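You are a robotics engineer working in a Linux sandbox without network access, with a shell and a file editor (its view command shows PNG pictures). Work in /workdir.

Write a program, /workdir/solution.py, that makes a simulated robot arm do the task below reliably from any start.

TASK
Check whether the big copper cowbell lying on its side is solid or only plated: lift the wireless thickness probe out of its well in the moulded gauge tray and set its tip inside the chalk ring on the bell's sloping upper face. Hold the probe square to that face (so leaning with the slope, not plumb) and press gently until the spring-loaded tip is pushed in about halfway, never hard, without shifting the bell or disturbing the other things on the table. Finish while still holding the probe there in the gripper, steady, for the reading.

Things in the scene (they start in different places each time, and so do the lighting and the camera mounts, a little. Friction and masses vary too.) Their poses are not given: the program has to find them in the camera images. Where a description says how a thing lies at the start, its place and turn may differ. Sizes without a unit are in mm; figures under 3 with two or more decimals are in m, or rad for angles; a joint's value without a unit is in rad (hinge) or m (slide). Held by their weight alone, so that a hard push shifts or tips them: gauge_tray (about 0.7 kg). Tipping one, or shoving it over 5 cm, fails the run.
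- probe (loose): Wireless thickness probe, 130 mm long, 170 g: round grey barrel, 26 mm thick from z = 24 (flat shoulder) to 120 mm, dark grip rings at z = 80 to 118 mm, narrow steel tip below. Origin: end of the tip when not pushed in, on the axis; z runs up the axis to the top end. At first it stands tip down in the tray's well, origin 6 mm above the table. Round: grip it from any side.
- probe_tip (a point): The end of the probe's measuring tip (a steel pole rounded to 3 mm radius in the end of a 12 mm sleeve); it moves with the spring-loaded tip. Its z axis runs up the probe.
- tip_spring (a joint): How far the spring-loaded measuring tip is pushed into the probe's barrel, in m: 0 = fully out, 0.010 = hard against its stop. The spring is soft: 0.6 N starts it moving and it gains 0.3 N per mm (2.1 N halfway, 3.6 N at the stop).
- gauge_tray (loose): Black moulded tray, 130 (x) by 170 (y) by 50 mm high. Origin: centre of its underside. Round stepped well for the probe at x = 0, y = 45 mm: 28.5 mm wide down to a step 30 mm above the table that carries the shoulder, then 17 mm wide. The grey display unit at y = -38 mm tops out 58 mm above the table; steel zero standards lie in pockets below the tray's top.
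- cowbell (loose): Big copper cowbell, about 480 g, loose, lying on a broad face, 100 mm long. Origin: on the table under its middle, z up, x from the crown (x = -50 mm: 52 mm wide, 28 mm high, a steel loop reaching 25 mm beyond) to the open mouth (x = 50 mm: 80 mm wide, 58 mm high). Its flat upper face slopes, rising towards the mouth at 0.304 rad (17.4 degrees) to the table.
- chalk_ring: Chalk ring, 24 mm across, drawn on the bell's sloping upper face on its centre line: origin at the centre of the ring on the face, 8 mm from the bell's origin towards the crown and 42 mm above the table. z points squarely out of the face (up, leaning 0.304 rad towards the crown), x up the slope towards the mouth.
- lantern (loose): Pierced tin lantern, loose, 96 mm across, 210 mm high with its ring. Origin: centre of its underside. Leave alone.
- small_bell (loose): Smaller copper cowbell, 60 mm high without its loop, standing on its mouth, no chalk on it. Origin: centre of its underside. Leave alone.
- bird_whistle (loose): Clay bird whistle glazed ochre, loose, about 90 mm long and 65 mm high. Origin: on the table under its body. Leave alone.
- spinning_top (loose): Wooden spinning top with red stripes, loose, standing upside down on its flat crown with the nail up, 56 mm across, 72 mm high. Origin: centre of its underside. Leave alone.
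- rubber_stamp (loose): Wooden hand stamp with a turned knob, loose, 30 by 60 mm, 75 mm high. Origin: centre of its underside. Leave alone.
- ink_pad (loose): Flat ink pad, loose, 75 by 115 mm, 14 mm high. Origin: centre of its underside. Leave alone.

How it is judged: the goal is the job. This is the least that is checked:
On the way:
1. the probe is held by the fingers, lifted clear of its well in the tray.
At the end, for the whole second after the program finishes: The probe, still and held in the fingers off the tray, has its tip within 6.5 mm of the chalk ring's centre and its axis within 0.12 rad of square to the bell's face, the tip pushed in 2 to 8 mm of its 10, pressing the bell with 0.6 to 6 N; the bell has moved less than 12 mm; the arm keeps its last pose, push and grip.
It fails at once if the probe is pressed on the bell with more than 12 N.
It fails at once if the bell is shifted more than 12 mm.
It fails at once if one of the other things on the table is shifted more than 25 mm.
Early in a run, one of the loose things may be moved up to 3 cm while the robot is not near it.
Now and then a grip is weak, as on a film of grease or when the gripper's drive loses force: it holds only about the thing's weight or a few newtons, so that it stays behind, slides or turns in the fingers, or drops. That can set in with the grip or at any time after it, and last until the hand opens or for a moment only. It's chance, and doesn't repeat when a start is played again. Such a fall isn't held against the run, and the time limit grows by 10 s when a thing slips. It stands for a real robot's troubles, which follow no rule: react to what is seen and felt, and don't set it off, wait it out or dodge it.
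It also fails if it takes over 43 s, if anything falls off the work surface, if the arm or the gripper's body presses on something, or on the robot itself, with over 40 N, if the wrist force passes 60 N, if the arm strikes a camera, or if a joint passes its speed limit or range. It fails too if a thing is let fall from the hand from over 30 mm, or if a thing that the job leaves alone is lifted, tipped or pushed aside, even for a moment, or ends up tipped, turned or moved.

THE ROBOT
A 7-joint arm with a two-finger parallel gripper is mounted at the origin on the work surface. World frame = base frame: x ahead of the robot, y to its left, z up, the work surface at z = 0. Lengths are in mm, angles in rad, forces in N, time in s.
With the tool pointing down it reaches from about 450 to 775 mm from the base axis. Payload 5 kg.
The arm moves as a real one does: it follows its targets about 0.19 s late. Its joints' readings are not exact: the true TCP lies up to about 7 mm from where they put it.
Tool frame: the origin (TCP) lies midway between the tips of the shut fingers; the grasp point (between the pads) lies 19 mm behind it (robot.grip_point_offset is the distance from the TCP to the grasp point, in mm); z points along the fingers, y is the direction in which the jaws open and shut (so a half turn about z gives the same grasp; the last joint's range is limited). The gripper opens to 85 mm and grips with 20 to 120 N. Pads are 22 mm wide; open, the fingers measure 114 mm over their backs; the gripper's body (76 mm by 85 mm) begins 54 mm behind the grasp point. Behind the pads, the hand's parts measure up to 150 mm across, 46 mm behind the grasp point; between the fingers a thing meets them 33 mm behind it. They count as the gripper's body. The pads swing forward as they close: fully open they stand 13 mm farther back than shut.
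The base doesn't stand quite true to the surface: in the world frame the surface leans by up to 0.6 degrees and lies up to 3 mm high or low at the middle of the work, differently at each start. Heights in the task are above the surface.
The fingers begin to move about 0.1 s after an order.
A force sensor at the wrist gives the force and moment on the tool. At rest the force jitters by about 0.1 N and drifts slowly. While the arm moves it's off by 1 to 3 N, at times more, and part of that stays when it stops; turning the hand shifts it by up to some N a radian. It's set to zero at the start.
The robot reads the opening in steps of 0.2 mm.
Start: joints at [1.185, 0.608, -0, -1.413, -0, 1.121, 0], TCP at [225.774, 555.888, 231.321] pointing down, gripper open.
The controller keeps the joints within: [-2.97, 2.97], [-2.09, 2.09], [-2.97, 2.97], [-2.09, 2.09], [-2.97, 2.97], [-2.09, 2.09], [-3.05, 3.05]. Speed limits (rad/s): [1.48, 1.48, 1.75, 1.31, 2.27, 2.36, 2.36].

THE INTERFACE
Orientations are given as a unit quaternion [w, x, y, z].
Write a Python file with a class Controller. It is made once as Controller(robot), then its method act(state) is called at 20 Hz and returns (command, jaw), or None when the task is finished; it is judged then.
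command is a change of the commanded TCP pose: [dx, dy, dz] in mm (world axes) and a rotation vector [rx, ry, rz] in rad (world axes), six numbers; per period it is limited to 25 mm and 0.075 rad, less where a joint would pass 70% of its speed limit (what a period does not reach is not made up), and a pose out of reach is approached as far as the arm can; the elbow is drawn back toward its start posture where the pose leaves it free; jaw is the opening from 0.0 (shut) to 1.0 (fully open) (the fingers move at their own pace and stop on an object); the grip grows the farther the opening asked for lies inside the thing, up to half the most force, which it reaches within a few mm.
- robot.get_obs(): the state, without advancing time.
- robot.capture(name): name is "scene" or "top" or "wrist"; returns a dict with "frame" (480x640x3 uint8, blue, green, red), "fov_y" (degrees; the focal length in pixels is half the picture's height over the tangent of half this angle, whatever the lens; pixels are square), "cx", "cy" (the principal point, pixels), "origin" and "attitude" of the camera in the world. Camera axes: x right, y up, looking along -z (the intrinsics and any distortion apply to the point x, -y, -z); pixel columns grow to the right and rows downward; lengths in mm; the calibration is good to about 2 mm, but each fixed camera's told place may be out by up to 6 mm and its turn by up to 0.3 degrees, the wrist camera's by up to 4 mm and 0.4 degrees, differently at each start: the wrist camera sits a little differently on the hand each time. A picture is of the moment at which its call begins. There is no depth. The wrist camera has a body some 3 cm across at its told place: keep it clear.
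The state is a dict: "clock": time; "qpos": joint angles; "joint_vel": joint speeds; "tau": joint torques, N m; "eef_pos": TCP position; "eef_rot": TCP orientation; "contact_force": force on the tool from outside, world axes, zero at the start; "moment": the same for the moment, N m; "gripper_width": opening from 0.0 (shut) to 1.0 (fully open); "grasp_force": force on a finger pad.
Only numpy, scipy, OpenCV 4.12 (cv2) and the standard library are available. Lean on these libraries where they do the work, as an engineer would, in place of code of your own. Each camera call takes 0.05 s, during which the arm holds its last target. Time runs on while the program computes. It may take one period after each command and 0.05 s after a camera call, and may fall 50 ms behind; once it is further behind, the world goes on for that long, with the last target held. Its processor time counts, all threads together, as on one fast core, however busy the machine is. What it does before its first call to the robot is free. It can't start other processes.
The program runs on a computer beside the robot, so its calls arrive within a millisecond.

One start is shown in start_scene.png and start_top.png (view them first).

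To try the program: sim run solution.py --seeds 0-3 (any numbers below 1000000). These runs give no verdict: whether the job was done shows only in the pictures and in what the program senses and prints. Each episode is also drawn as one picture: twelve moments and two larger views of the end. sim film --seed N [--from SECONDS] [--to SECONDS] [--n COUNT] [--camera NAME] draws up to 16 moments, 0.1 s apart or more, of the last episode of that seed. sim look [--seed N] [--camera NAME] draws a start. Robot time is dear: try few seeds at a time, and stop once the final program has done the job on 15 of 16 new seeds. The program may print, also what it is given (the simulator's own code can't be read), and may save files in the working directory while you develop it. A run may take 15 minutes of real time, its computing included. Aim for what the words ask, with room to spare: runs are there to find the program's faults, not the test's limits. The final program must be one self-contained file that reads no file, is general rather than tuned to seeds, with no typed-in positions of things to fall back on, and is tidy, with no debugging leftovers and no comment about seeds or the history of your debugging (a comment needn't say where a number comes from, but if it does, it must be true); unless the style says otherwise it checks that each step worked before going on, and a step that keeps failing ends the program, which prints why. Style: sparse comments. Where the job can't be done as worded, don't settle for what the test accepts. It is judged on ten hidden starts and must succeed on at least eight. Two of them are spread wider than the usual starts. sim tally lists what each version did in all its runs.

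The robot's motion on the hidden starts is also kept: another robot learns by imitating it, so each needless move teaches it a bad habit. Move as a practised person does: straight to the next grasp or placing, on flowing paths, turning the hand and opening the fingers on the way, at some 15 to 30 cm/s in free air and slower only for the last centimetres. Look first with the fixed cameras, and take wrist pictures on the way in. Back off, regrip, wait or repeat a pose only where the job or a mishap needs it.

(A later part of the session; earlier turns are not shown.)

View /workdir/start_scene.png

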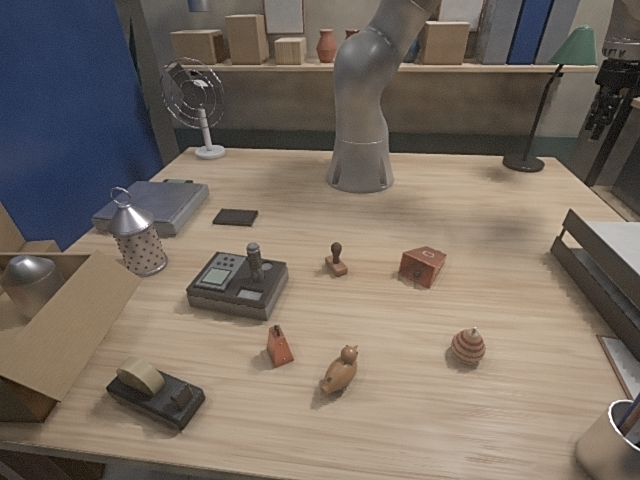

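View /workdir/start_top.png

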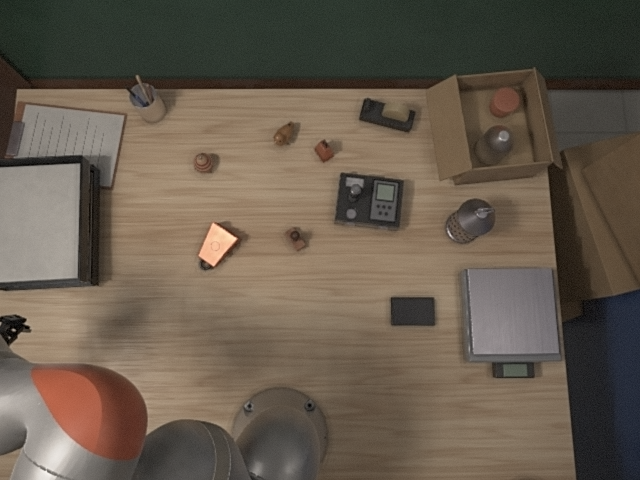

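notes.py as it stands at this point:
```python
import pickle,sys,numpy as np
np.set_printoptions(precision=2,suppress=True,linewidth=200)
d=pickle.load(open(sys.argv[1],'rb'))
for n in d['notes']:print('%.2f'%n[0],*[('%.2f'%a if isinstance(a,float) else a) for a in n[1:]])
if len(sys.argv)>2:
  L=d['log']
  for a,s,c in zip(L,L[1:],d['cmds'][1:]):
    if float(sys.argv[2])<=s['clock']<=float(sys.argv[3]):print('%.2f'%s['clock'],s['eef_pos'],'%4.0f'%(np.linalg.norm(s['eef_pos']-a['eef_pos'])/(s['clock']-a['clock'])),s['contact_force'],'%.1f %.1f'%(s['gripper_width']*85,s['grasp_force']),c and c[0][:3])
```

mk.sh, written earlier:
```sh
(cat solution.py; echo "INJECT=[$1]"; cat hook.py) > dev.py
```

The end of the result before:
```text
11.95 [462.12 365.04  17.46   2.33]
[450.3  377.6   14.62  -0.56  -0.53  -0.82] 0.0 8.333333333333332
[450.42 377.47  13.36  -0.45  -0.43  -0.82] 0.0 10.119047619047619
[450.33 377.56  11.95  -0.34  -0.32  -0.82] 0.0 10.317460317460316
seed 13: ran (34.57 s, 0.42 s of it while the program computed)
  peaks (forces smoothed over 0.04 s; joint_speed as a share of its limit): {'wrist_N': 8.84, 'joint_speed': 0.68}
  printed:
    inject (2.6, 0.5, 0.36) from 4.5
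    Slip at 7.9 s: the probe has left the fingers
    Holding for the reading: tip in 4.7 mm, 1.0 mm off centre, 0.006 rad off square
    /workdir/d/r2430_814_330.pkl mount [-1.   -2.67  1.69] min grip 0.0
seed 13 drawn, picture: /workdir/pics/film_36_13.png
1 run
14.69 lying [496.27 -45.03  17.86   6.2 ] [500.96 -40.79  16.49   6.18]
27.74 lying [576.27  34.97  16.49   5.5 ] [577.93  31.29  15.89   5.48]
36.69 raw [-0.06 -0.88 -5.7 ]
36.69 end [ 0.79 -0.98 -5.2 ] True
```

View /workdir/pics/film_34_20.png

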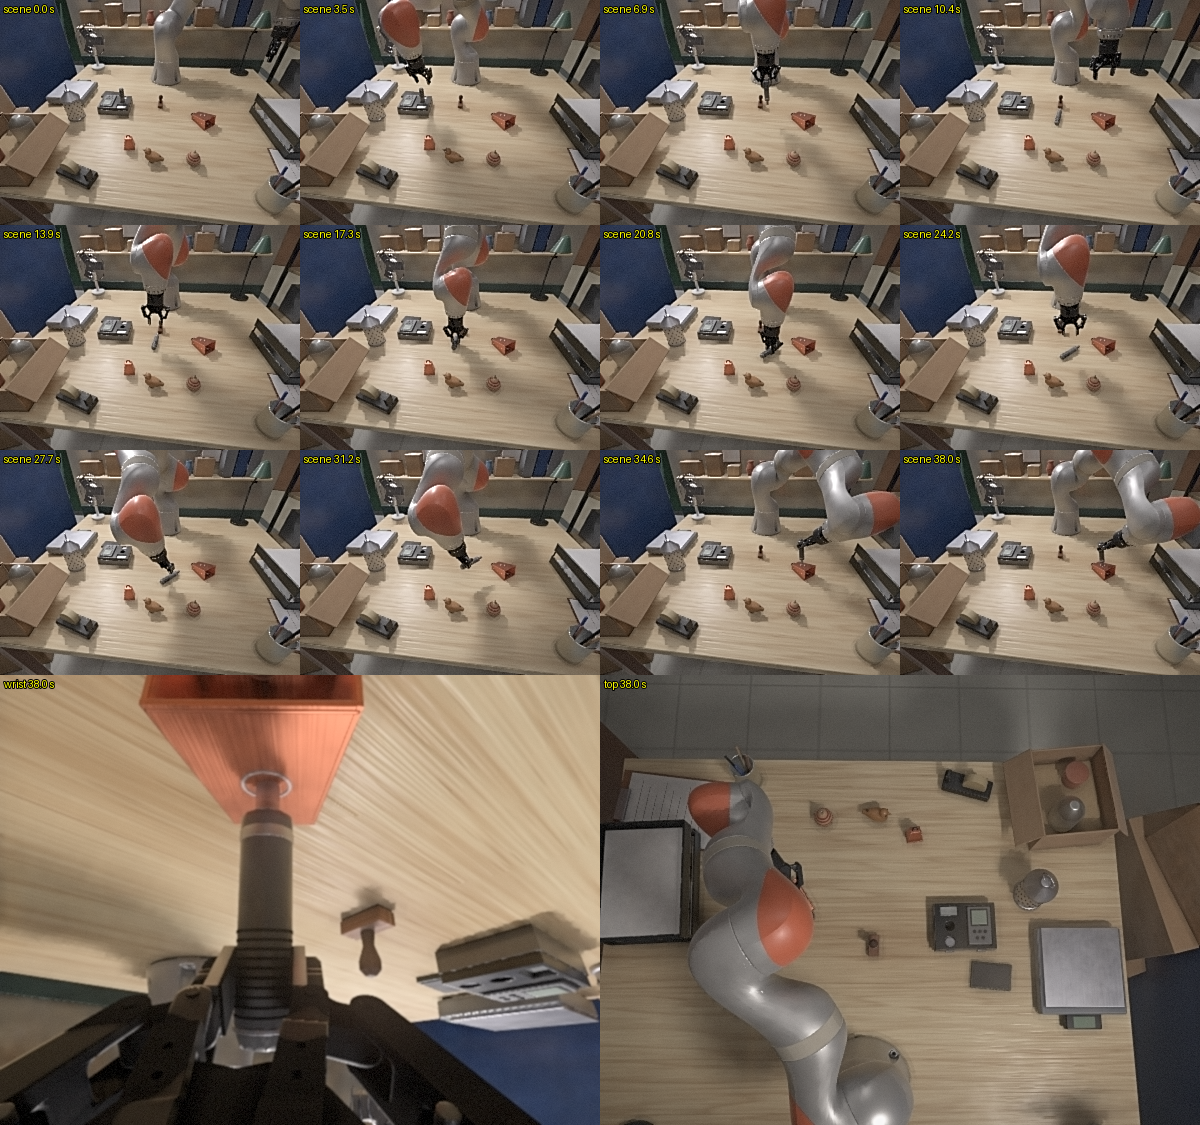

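```bash
cd /workdir; mv d/r*.pkl d/old; sh mk.sh "(1.3,.11,.306)"; sim run dev.py --seeds 21-22; sh mk.sh ""; cat >> dev.py <<'E'
_C=Controller
class Controller(_C):
    def watch_probe(s,*a):
        if not hasattr(s,'forced') and np.linalg.norm((s.tip()-well_of(s.tray))[:2])>150: s.forced=1;s.slips=4
        return super().watch_probe(*a)
E
sim run dev.py --seeds 23-24; for f in d/r*.pkl; do echo $f; python3 notes.py $f | grep hold | awk '{print $1,$NF}' | tr '\n' ';'; echo; done
```

```bash
cd /workdir; sed -n '/^# -* motion/,$p' solution.py
```

```text
seed 21: ran (11.1 s)
  peaks (forces smoothed over 0.04 s; joint_speed as a share of its limit): {'wrist_N': 7.38, 'joint_speed': 0.64}
  printed:
    inject (1.3, 0.11, 0.306) from 3.35
    Holding for the reading: tip in 4.4 mm, 0.6 mm off centre, 0.004 rad off square
    /workdir/d/r2448_521_97.pkl mount [-2.4  -0.84  1.09] min grip 0.0
seed 22: ran (10.85 s)
  peaks (forces smoothed over 0.04 s; joint_speed as a share of its limit): {'wrist_N': 6.71, 'joint_speed': 0.58}
  printed:
    inject (1.3, 0.11, 0.306) from 4.45
    Holding for the reading: tip in 4.7 mm, 0.9 mm off centre, 0.002 rad off square
    /workdir/d/r2106_830_95.pkl mount [ 0.45 -1.3  -0.98] min grip 0.0
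seed 21 drawn, picture: /workdir/pics/film_38_21.png
seed 22 drawn, picture: /workdir/pics/film_38_22.png
2 run
seed 23: ran (23.68 s, 0.13 s of it while the program computed)
  peaks (forces smoothed over 0.04 s; joint_speed as a share of its limit): {'wrist_N': 7.59, 'joint_speed': 0.67}
  printed:
    Slip at 5.5 s: the probe keeps moving in the fingers
    Holding for the reading: tip in 4.5 mm, 1.0 mm off centre, 0.001 rad off square
    /workdir/d/r2182_638_222.pkl mount [-0.5  -1.09  3.39] min grip 0.0
seed 24: ran (23.1 s)
  peaks (forces smoothed over 0.04 s; joint_speed as a share of its limit): {'wrist_N': 7.12, 'joint_speed': 0.42}
  printed:
    Slip at 6.2 s: the probe keeps moving in the fingers
    Holding for the reading: tip in 4.5 mm, 0.6 mm off centre, 0.003 rad off square
    /workdir/d/r2137_665_217.pkl mount [-3.99  2.22 -1.02] min grip 0.0
seed 23 drawn, picture: /workdir/pics/film_40_23.png
seed 24 drawn, picture: /workdir/pics/film_40_24.png
2 run
d/r2106_830_95.pkl
4.70 0;4.90 0;5.25 0;5.60 0;5.95 0;6.15 0;6.35 1;6.55 1;6.75 1;6.95 1;7.15 1;7.35 1;9.50 1;
d/r2137_665_217.pkl
4.65 0;4.85 0;5.20 0;5.55 0;5.90 0;6.45 4;6.75 4;7.05 4;7.35 4;7.65 4;7.95 4;8.20 4;8.50 4;8.80 4;9.10 4;9.40 4;9.50 4;9.80 4;10.10 4;10.40 4;10.70 4;11.00 4;11.30 4;11.60 4;11.90 4;12.20 4;12.50 4;12.80 4;13.10 4;13.40 4;13.70 4;14.00 4;14.30 4;14.60 4;16.35 0;16.55 0;16.90 0;17.25 0;17.60 0;17.95 0;18.15 0;18.35 0;18.55 0;18.75 0;18.95 0;19.15 0;21.75 0;
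d/r2182_638_222.pkl
3.97 0;4.17 0;4.52 0;4.87 0;5.22 0;5.87 4;6.17 4;6.47 4;6.77 4;7.07 4;7.37 4;7.67 4;7.97 4;8.27 4;8.57 4;8.87 4;8.97 4;9.27 4;9.57 4;9.87 4;10.17 4;10.47 4;10.77 4;11.07 4;11.37 4;11.67 4;11.97 4;12.27 4;12.57 4;12.87 4;13.17 4;13.47 4;13.77 4;14.07 4;15.92 0;16.12 0;16.47 0;16.82 0;17.17 0;17.52 0;17.87 0;18.22 0;18.42 0;18.62 0;18.82 0;19.02 0;19.22 0;19.42 0;19.62 0;22.27 0;
d/r2448_521_97.pkl
3.60 0;3.80 0;4.00 0;4.35 0;4.70 0;5.05 0;5.40 0;5.75 0;5.95 0;6.15 0;6.35 0;6.55 0;6.75 0;6.95 0;7.15 0;7.35 0;9.75 0;
```

```text
# ---------------------------------------------------------------- motion

class Motion:
    """Hand path made of overlapping smooth strokes."""

    def __init__(self, pose):
        self.pose, self.goal = pose.copy(), pose.copy()
        self.strokes = []
        self.time = 0.0

    def add(self, change, duration, delay=0.0):
        self.strokes.append((change, self.time + delay, duration))
        self.goal = self.goal + change

    def to(self, pose, speed, least=0.35, delay=0.0):
        change = pose - self.goal
        duration = max(least, self.duration(change, speed))
        self.add(change, duration, delay)
        return duration

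    def stop(self):
        """Brake smoothly: the second half of a stroke that peaks at the present speed."""
        stroke = 0.2 * (self.at(self.time + PERIOD) - self.pose) / PERIOD
        self.strokes, self.goal = [], self.pose - stroke / 2
        self.add(stroke, 0.4, -0.2)

    @staticmethod
    def duration(change, speed):
        cruise = max(np.linalg.norm(change[:3]) / speed, np.linalg.norm(change[3:]) / 0.9)
        return cruise + min(cruise, 0.55)

    def at(self, time):
        pose = self.goal.copy()
        for change, start, duration in self.strokes:
            ramp = min(duration / 2, 0.55)

            def travelled(t):
                t = max(t, 0.0)
                return t - ramp / 2 if t > ramp else (t - ramp / np.pi * np.sin(np.pi * t / ramp)) / 2

            done = travelled(time - start) - travelled(time - start - duration + ramp)
            pose -= change * (1 - done / (duration - ramp))
        return pose

    def advance(self, dt):
        step = self.at(self.time + dt) - self.pose
        self.time += dt / max(1.0, np.linalg.norm(step[:3]) / 20, np.linalg.norm(step[3:]) / 0.06)
        self.pose = self.at(self.time)
        self.strokes = [s for s in self.strokes if s[1] + s[2] > self.time]

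    def time_left(self):
        return max([start + duration - self.time for _, start, duration in self.strokes], default=0.0)


def difference(pose, r, p):
    return np.r_[pose[:3] - p, rotvec(attitude(pose) @ r.T)]


def lagging(age):
    """Share of a command of this age that the arm has yet to carry out."""
    t = max(age - 0.075, 0.0)
    return (0.105 * np.exp(-t / 0.105) - 0.037 * np.exp(-t / 0.037)) / 0.068


def shift(v):
    return np.r_[v, 0.0, 0.0, 0.0]


# ---------------------------------------------------------------- the job

class Controller:
    def __init__(self, robot):
        self.robot = robot
        self.jaw = 1.0
        self.mount = np.zeros(3)
        self.last_picture = -1.0
        self.job = self.run()

    def act(self, state):
        self.sense(state)
        try:
            return next(self.job, None)
        except Failed as reason:
            print(f"Stopped: {reason}")
            return None

    def sense(self, state):
        self.now = state["clock"]
        self.tcp = np.array(state["eef_pos"], float)
        self.tool = from_quat(state["eef_rot"])
        self.force = np.array(state["contact_force"], float)
        self.squeeze = state["grasp_force"]
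        self.width = 85.0 * state["gripper_width"]

    def tick(self):
        """One control period along the planned motion."""
        now = self.robot.get_obs()["clock"]
        before = self.motion.pose
        owed = difference(before, self.tool, self.tcp) - sum(c * lagging(self.now - t) for t, c in self.orders)
        self.motion.advance(np.clip(now - self.orders[-1][0], PERIOD, 2 * PERIOD))
        step = difference(self.motion.pose, attitude(before), before[:3])
        # Motion swallowed by the arm's limits is made up, a little at a time.
        slack = np.repeat([0.4 + 0.1 * np.linalg.norm(step[:3]), 0.003 + 0.1 * np.linalg.norm(step[3:])], 3)
        most = np.repeat([2.5, 0.008], 3)
        command = step + np.clip(0.3 * (owed - np.clip(owed, -slack, slack)), -most, most)
        self.orders.append((now, command))
        yield command, self.jaw

    def wait(self, seconds):
        until = self.now + seconds
        while self.now < until - 1e-3:
            yield from self.tick()

    def finish_motion(self, settle=LAG):
        while self.motion.strokes:
            yield from self.tick()
        yield from self.wait(settle)

    def speed(self):
        """Speed of the hand, from the commands it is still carrying out."""
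        return np.linalg.norm(sum(c[:3] * lagging(self.now - t) for t, c in self.orders)) / LAG

    def picture(self):
        """Wrist picture, as seen in the world and in the tool frame."""
        self.sense(self.robot.get_obs())
        view = View(self.robot.capture("wrist"))
        view.pos += self.tool @ self.mount
        self.last_picture = self.now
        return view, view.relative_to(self.tool, self.tcp)

    def picture_due(self, interval=0.2):
        return self.now - self.last_picture > interval - 0.01

    def traverse(self, goal, delay=0.0):
        """Cross to a pose on a path that bows just enough to keep clear of the base."""
        start = self.motion.goal
        duration = self.motion.to(goal, CRUISE, 0.6, delay)
        middle = (start[:2] + goal[:2]) / 2
        bow = min(480.0, np.hypot(*start[:2]), np.hypot(*goal[:2])) - np.hypot(*middle)
        if bow > 5:
            out = shift([*unit(middle) * bow, 0])
            self.motion.add(out, duration / 2, delay)
            self.motion.add(-out, duration / 2, delay + duration / 2)
        return duration

    def run(self):
        self.motion = Motion(hand_pose(self.tool, self.tcp))
        self.orders = deque([(self.now, np.zeros(6))], maxlen=20)
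        self.mount = mount_error(self.picture()[1])
        self.survey()
        yield from self.reach_into_tray()
        for attempt in range(5):
            try:
                if attempt:
                    yield from self.recover()
                yield from self.grip()
                yield from self.lift()
                yield from self.carry()
                yield from self.take_reading()
                return
            except Slipped as what:
                print(f"Slip at {self.now:.1f} s: {what}")
        raise Failed("the probe keeps slipping")

    def survey(self):
        for _ in range(3):
            self.overview = View(self.robot.capture("top"))
            self.tray, self.ring = survey_tray(self.overview), survey_bell(self.overview)
            if self.tray is not None and self.ring is not None:
                return
        raise Failed("the top camera does not show both the tray and the bell")

    def plan_roll(self, hold):
        """Turn about the probe's axis that suits the arm best at the bell, and its cost."""
        face, centre = face_of(self.ring)

        def cost(roll):
            poses = [hand_for(hold, face @ rot(UP * roll), centre + gap * face[:, 2]) for gap in (-5, 60)]
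            return 20 * max(map(strain, poses)) + 0.3 * abs(roll)

        return min((cost(roll), roll) for roll in (0.0, -0.5, 0.5, -1.0, 1.0, -1.5, 1.5))

    def plan_grasp(self):
        """Pitch of the probe in the fingers and heading of the hand, such that well and bell are both in reach."""
        well = well_of(self.tray)
        azimuth = np.arctan2(well[1], well[0])
        options = []
        for pitch in (SLOPE, 0.22, 0.4, 0.14, 0.5):
            hold = np.array([0, 0, -PAD_MIDDLE, pitch, 0])
            at_bell = self.plan_roll(hold)[0] + 2 * abs(pitch - SLOPE)
            for heading in azimuth + np.arange(-1.4, 1.41, 0.2):
                poses = [hand_for(hold, rot(UP * heading), well + UP * lift) for lift in (0, 100)]
                display_ahead = np.sin(self.tray[3] - heading)
                out_of_view = max(display_ahead - 0.35, -0.7 - display_ahead, 0)
                cost = at_bell + 20 * max(map(strain, poses)) + 0.3 * abs(heading - azimuth) + 2 * out_of_view
                options.append((cost, hold, heading))
            if min(cost for cost, _, _ in options) < 0.16:
                break
        return min(options, key=lambda option: option[0])[1:]

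    def at_well(self, hold, above):
        return hand_for(hold, rot(UP * self.heading), well_of(self.tray) + UP * above)

    def at_bell(self, gap):
        face, centre = face_of(self.ring)
        return hand_for(self.hold, face @ rot(UP * self.roll), centre + gap * face[:, 2])

    def tip(self):
        return self.tcp + self.tool @ in_hand(self.hold)[1]

    def tip_on_face(self):
        face, centre = face_of(self.ring)
        return (self.tip() - centre) @ face

    def over_well(self):
        return np.linalg.norm((self.tip() - well_of(self.tray))[:2]) < 9

    def steer(self, goal):
        """Correct the goal on the way, unless the change is within the error of a picture taken at this speed."""
        change = goal - self.motion.goal
        if np.linalg.norm(change[:3]) + 100 * np.linalg.norm(change[3:]) > 0.5 + 0.05 * self.speed():
            self.motion.to(goal, 120, 0.4)

    def see_tray(self, view, tracked):
        tray = refine_tray(view, self.tray, (5, 3, 2)) if tracked else None
        tray = find_tray(view, self.tray) if tray is None else tray
        if tray is not None:
            self.tray = tray
        return tray is not None

    def see_ring(self, view, tracked):
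        ring = refine_ring(view, self.ring, (5, 3, 2)) if tracked else None
        ring = find_ring(view, self.ring) if ring is None else ring
        if ring is not None:
            self.ring = ring
        return ring is not None

    def watch_probe(self, interval=0.2):
        """Check that the probe is still held and follow its pose; returns the wrist view if one was taken."""
        if self.width < 18:
            raise Slipped("the probe has left the fingers")
        if not self.picture_due(interval):
            return None
        view, local = self.picture()
        seen = find_hold(local, self.settled_hold, True)
        self.note("hold", seen, self.slips)
        self.unseen = self.unseen + 1 if seen is None else 0
        if self.unseen >= 3:
            raise Slipped("the probe's grip rings are out of sight")
        if seen is not None:
            tip = in_hand(self.hold)[1]
            moved = in_hand(seen)[1] - tip
            if np.linalg.norm(np.cross(moved, unit(tip - local.pos))) > 2.8 or np.linalg.norm(moved) > 7.0:
                self.slips += 1
                self.hold = self.settled_hold = seen
            else:
                self.hold = 0.7 * self.hold + 0.3 * seen
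        return view

    def note(self, *a):
        pass

    def reach_into_tray(self):
        self.grasp, self.heading = self.plan_grasp()
        self.hold = self.grasp
        above = 62.0
        level = self.at_well(self.grasp, above)
        level[2] = max(level[2], self.motion.goal[2] - 35)
        duration = self.traverse(level)
        self.motion.to(self.at_well(self.grasp, above), 130, 0.8, max(0.0, duration - 0.75))
        sightings, deadline = 0, self.now + duration + 5.0
        while above > 0 or self.motion.time_left() > 0 or np.linalg.norm(self.motion.goal[:3] - self.tcp) > 4:
            aside = np.linalg.norm((self.motion.goal[:3] - self.tcp)[:2])
            if aside < 150 and self.picture_due() and (above > 0 or self.motion.time_left() > 0.45):
                self.jaw = JAW_OPEN
                if self.see_tray(self.picture()[0], sightings):
                    sightings += 1
                    self.steer(self.at_well(self.grasp, above))
            if above > 0 and sightings >= 2 and aside < 35 and self.motion.time_left() < 0.6:
                above, rest = 0.0, self.force
                self.motion.to(self.at_well(self.grasp, above), 120, 1.0)
            if above == 0 and np.linalg.norm(self.force - rest) > 15:
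                yield from self.back_off()
                raise Failed("the hand met something on its way down to the probe")
            if self.now > deadline:
                raise Failed("the probe is out of reach" if sightings else "the wrist camera does not find the tray")
            yield from self.tick()

    def back_off(self):
        self.motion.stop()
        self.motion.add(shift(UP * 30), 0.5)
        yield from self.finish_motion()

    def grip(self):
        self.jaw = JAW_SHUT
        until, before = self.now + 1.2, np.inf
        while self.now < until and not (self.width < 32 and before - self.width < 0.5):
            before = self.width
            yield from self.tick()
        if not 20 < self.width < 32:
            raise Slipped("the fingers did not close on the barrel")
        seen = find_hold(self.picture()[1], self.hold, False)
        if seen is None:
            raise Slipped("the probe does not sit in the fingers as planned")
        self.hold = self.settled_hold = seen
        self.slips = self.unseen = 0
        if self.squeeze < FIRM_GRIP:
            raise Slipped("the grip is weak")

    def lift(self):
        """Straight up; the crossing begins once the tip will clear what stands around it."""
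        clear = self.tray[2] + (40 if self.over_well() else 70)
        self.motion.add(shift(UP * (self.tray[2] + CARRY_HEIGHT - self.tip()[2])), 0.95)
        deadline = self.now + 3.0
        while self.tip()[2] < clear:
            self.watch_probe()
            if self.over_well() and (self.slips or self.squeeze < FIRM_GRIP):
                raise Slipped("the grip gives way over the well")
            if self.now > deadline:
                raise Failed("the probe does not come up")
            yield from self.tick()

    def carry(self):
        self.roll = self.plan_roll(self.hold)[1]
        gap = 62.0
        duration = self.traverse(self.at_bell(gap))
        sightings, deadline = 0, self.now + duration + 5.0
        while gap > STANDOFF or self.motion.time_left() > 0:
            aside, slips = np.linalg.norm(self.tip_on_face()[:2]), self.slips
            view = self.watch_probe(0.2 if aside < 130 or slips else 0.35)
            if self.slips > 3:
                raise Slipped("the probe keeps moving in the fingers")
            if self.slips > slips:
                self.steer(self.at_bell(gap))
            if view is not None and aside < 130 and self.see_ring(view, sightings):
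                sightings += 1
                if gap > STANDOFF or self.motion.time_left() > 0.4:
                    self.steer(self.at_bell(gap))
            if gap > STANDOFF and sightings >= 2 and aside < 45 and self.motion.time_left() < 0.6:
                gap = STANDOFF
                self.motion.to(self.at_bell(gap), 110, 1.05)
            if self.now > deadline:
                raise Failed("the bell is out of reach" if sightings else "the wrist camera does not find the ring")
            yield from self.tick()

    def take_reading(self):
        for _ in range(3):
            slips = self.slips
            depth = yield from self.press()
            view = self.watch_probe(0)
            seen = self.see_ring(view, True)
            self.note("raw", self.tip_on_face())
            if seen and abs(depth - HALFWAY) < 1.5 and abs(self.tip_on_face()[2] + depth) < 6:
                # Touch tells the ring's distance along the line of sight better than the picture does.
                sight = self.ring[:3] - view.pos
                self.ring[:3] += sight * (self.tip_on_face()[2] + depth) / (sight @ face_of(self.ring)[0][:, 2])
            off = self.tip_on_face()
            axis = self.tool @ in_hand(self.hold)[0][:, 2]
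            lean = np.arccos(min(axis @ face_of(self.ring)[0][:, 2], 1.0))
            report = f"tip in {depth:.1f} mm, {np.hypot(*off[:2]):.1f} mm off centre, {lean:.3f} rad off square"
            self.note("end", off, seen)
            steady = seen and self.slips == slips and not self.unseen
            if steady and max(abs(depth - HALFWAY), abs(off[2] + depth)) < 1.5 and np.hypot(*off[:2]) < 4 and lean < 0.06:
                print(f"Holding for the reading: {report}")
                return
            print(f"Setting the tip down again: {report}")
            self.motion.add(shift(face_of(self.ring)[0][:, 2] * (STANDOFF + 4 - off[2])), 0.5)
            yield from self.finish_motion()
            self.see_ring(self.watch_probe(0), True)
            if self.slips > slips + 1 or self.slips > 3:
                raise Slipped("the probe keeps moving in the fingers")
            self.motion.to(self.at_bell(STANDOFF), 60, 0.5)
            yield from self.finish_motion(0)
        raise Failed("the tip will not settle square in the ring")

    def press(self):
        """Creep in until the spring is felt, then push it halfway; returns how far it is in, by force."""
        normal = face_of(self.ring)[0][:, 2]
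        yield from self.wait(0.15)
        self.motion.add(shift(-(STANDOFF + 10) * normal), 2.05)
        trace = []
        while True:
            trace.append((self.tcp @ normal, self.force @ normal))
            height, push = np.array(trace).T
            zero = np.median(push[:12])
            if len(push) > 6 and push[-2:].mean() - zero > PRELOAD + 0.2:
                break
            if not self.motion.strokes or self.width < 18:
                self.motion.stop()
                return 0.0
            yield from self.tick()
        depth = (push[-2:].mean() - zero - PRELOAD) / SPRING_RATE
        surface = height[-2:].mean() + (min(depth, 1.0) if depth < 5 else depth)
        self.motion.stop()
        self.motion.add(shift(normal * (surface - HALFWAY - self.motion.goal[:3] @ normal)), 0.3)
        for trims_left in range(2, -1, -1):
            yield from self.finish_motion(0.25)
            pushes = []
            for _ in range(6):
                pushes.append(self.force @ normal - zero)
                yield from self.tick()
            depth = (np.mean(pushes) - PRELOAD) / SPRING_RATE
            if abs(depth - HALFWAY) < 1.0 or not trims_left or self.width < 18:
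                return depth
            self.motion.add(shift(normal * np.clip(depth - HALFWAY, -2.0, 3.0)), 0.35)

    def recover(self):
        """Get the open fingers around the probe again, wherever the slip has left it."""
        self.motion.stop()
        yield from self.finish_motion(0.1)
        if self.width > 18 and (self.over_well() or self.tip()[2] > self.tray[2] + 25):
            try:
                yield from self.put_back()
            except Slipped as what:
                print(f"Slip at {self.now:.1f} s: {what}")
                self.motion.stop()
        self.jaw = JAW_OPEN if self.over_well() else JAW_AJAR
        yield from self.wait(0.3)
        if self.over_well():
            self.hold = self.grasp
            self.motion.to(self.at_well(self.grasp, 0), 120, 0.4)
            yield from self.finish_motion()
            if find_hold(self.picture()[1], self.grasp, False) is not None:
                return
        fallen = yield from self.look_for_fallen()
        if fallen is not None:
            yield from self.reach_for_fallen(*fallen)
            return
        yield from self.reach_into_tray()
        if find_hold(self.picture()[1], self.grasp, False) is None:
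            raise Failed("the dropped probe is neither in its well nor flat on the table in view")

    def put_back(self):
        """Seat the probe in its well, so that the hand can open and take a fresh grip."""
        def height():
            return self.tip()[2] - well_of(self.tray)[2]

        self.unseen = 0
        self.watch_probe(0)
        if not self.over_well():
            well = well_of(self.tray)
            self.heading = min(self.heading + np.arange(-2.0, 2.01, 0.25), key=lambda heading: (
                20 * strain(hand_for(self.hold, rot(UP * heading), well)) + 0.3 * abs(heading - self.heading)))
            rise = max(self.tray[2] + CARRY_HEIGHT - self.tip()[2], 0.0)
            self.motion.add(shift(UP * rise), 0.7)
            self.traverse(self.at_well(self.hold, CARRY_HEIGHT - WELL[2]), 0.45 * (rise > 15))
            yield from self.move_watching()
        # Down to above the rim, tip into the well, shoulder slowly past the rim, and on to the step.
        for above, speed, force_limit in ((52, 100, 6.0), (23, 25, 2.0), (16, 7, 2.5), (3, 25, 4.0)):
            if height() > above + 2:
                if above > 20:
                    self.see_tray(self.watch_probe(0), True)
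                goal = self.at_well(self.hold, above) if above > 20 else self.motion.goal - shift(UP * (height() - above))
                self.motion.to(goal, speed, 0.5)
                if not (yield from self.move_watching(force_limit)):
                    break
        if not self.over_well() or height() > 24:
            yield from self.back_off()
            raise Failed("the probe does not go back into its well")

    def move_watching(self, force_limit=np.inf, holding=True):
        """Finish the planned motion; returns False if it had to stop against something."""
        rest, until = self.force, self.now + self.motion.time_left() + 0.3
        while self.now < until or self.motion.strokes:
            if holding:
                self.watch_probe(0.3)
            if self.force[2] - rest[2] > force_limit:
                self.motion.stop()
                self.motion.add(shift(UP * (self.tcp[2] + 0.5 - self.motion.goal[2])), 0.1)
                yield from self.finish_motion()
                return False
            yield from self.tick()
        return True

    def hop(self, goal, height):
        """Up to a height, across, and down to a pose."""
        rise = max(height - self.motion.goal[2], 0.0)
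        self.motion.add(shift(UP * rise), 0.8)
        delay = 0.55 * (rise > 15)
        duration = self.traverse(np.r_[goal[:2], max(height, goal[2]), goal[3:]], delay)
        self.motion.to(goal, 130, 0.7, max(delay + duration - 0.3, 0.0))
        yield from self.finish_motion(0.35)

    def look_for_fallen(self):
        """Look down where the probe was lost, then between tray and bell, until it is seen lying still."""
        self.jaw = 1.0
        for spot in (self.tip(), (self.tray[:3] + self.ring[:3]) / 2):
            azimuth = np.arctan2(spot[1], spot[0])
            lookout = np.clip(np.hypot(*spot[:2]) - 50, 440, 680) * rot(UP * azimuth)[:2, 0]
            yield from self.hop(np.r_[lookout, 240, 0, 0, azimuth], 200)
            last = None
            for tries in range(12):
                view = self.picture()[0]
                pose = find_lying(view, lookout, self.tray[2] - 2, 260, 0.6)
                if pose is not None and last is not None and np.linalg.norm((pose - last)[:2]) < 3:
                    return pose, view
                if pose is None and last is None and tries > 1:
                    break
                last = pose
                yield from self.wait(0.3)
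        return None

    def plan_pickup(self, probe, view):
        """Best grip on a lying probe that also serves at the bell, and its cost."""
        options = []
        for pitch in (0.8, 0.95, 1.1):
            hold = low_hold(pitch, 96.0)
            if pitch not in self.bell_costs:
                self.bell_costs[pitch] = self.plan_roll(hold)[0]
            cost = pickup_cost(hand_for(hold, *lying(probe)), view, self.overview)
            options.append((cost + self.bell_costs[pitch] + pitch, hold))
        return min(options, key=lambda option: option[0])

    def reach_for_fallen(self, probe, view):
        self.bell_costs = {}
        cost, self.hold = self.plan_pickup(probe, view)
        if cost > 3.5:
            probe = yield from self.lay_better(probe, view)
            self.hold = self.plan_pickup(probe, view)[1]
        yield from self.straddle(probe, lambda pose: hand_for(self.hold, *lying(pose)))

    def straddle(self, probe, hand):
        """Bring the open fingers down around the lying probe, after a closer look; returns its pose."""
        self.jaw = JAW_AJAR
        yield from self.hop(hand(probe) + shift(UP * 65), 125)
        closer = find_lying(self.picture()[0], probe, probe[2] - 13, 40, 1.5)
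        self.note("lying", probe, closer)
        probe = probe if closer is None else closer
        self.motion.to(hand(probe) + shift(UP * 65), 80)
        self.motion.to(hand(probe) + shift(UP * 6), 100, 0.8, 0.15)
        self.motion.to(hand(probe), 12, 0.9, 0.7)
        if not (yield from self.move_watching(6.0, False)) and self.tcp[2] > hand(probe)[2] + 6:
            yield from self.back_off()
            raise Failed("something is in the way of the fallen probe")
        return probe

    def lay_better(self, probe, view):
        """Take the probe by its middle and lay it on a free spot, turned so that it can be picked up for the job."""
        def hand(pose, grip):
            pitch, at, flip = grip
            r, t = in_hand(low_hold(pitch, at))
            tool = lying(pose)[0] @ r.T
            return hand_pose(tool @ rot(UP * flip), lying(pose)[1] - tool @ t)

        grips = [(np.pi / 2 + lean, at, flip) for lean in (0, -0.3, 0.3) for at in (72, 52, 92) for flip in (0, np.pi)]
        grip = min(grips, key=lambda g: (
            pickup_cost(hand(probe, g), view, self.overview) + abs(g[0] - np.pi / 2) + abs(g[1] - 72) / 40))
        if strain(hand(probe, grip)) > 0.11:
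            raise Failed("the fallen probe lies out of reach")

        def cost(place):
            r, t = lying(place)
            room = covered(view, t, r[:, 2], r[:, 1], (-20, 180), (-55, 55))
            moved = hand(place, grip) - hand(probe, grip)
            effort = np.linalg.norm(moved[:3]) / 200 + np.linalg.norm(moved[3:]) / 3
            return 30 * room + 20 * strain(hand(place, grip)) + effort

        steps = np.arange(-160, 161, 40)
        places = [probe + [x, y, 0, turn] for x in steps for y in steps for turn in (-1.8, -1.3, -0.7, 0, 0.7, 1.3, 1.8)]
        ranked = sorted(((cost(place), k) for k, place in enumerate(places)))[:60]
        place = places[min(ranked, key=lambda c: c[0] + self.plan_pickup(places[c[1]], view)[0])[1]]
        probe = yield from self.straddle(probe, lambda pose: hand(pose, grip))
        place[2] = probe[2]
        self.jaw = JAW_SHUT
        yield from self.wait(0.45)
        yield from self.hop(hand(place, grip) + shift(UP * 9), 125)
        if self.width < 18:
            raise Slipped("the probe has left the fingers")
        self.motion.to(hand(place, grip) + shift(UP * 2), 12, 0.9)
        yield from self.move_watching(3.0, False)
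        self.jaw = JAW_AJAR
        yield from self.wait(0.4)
        return place
```

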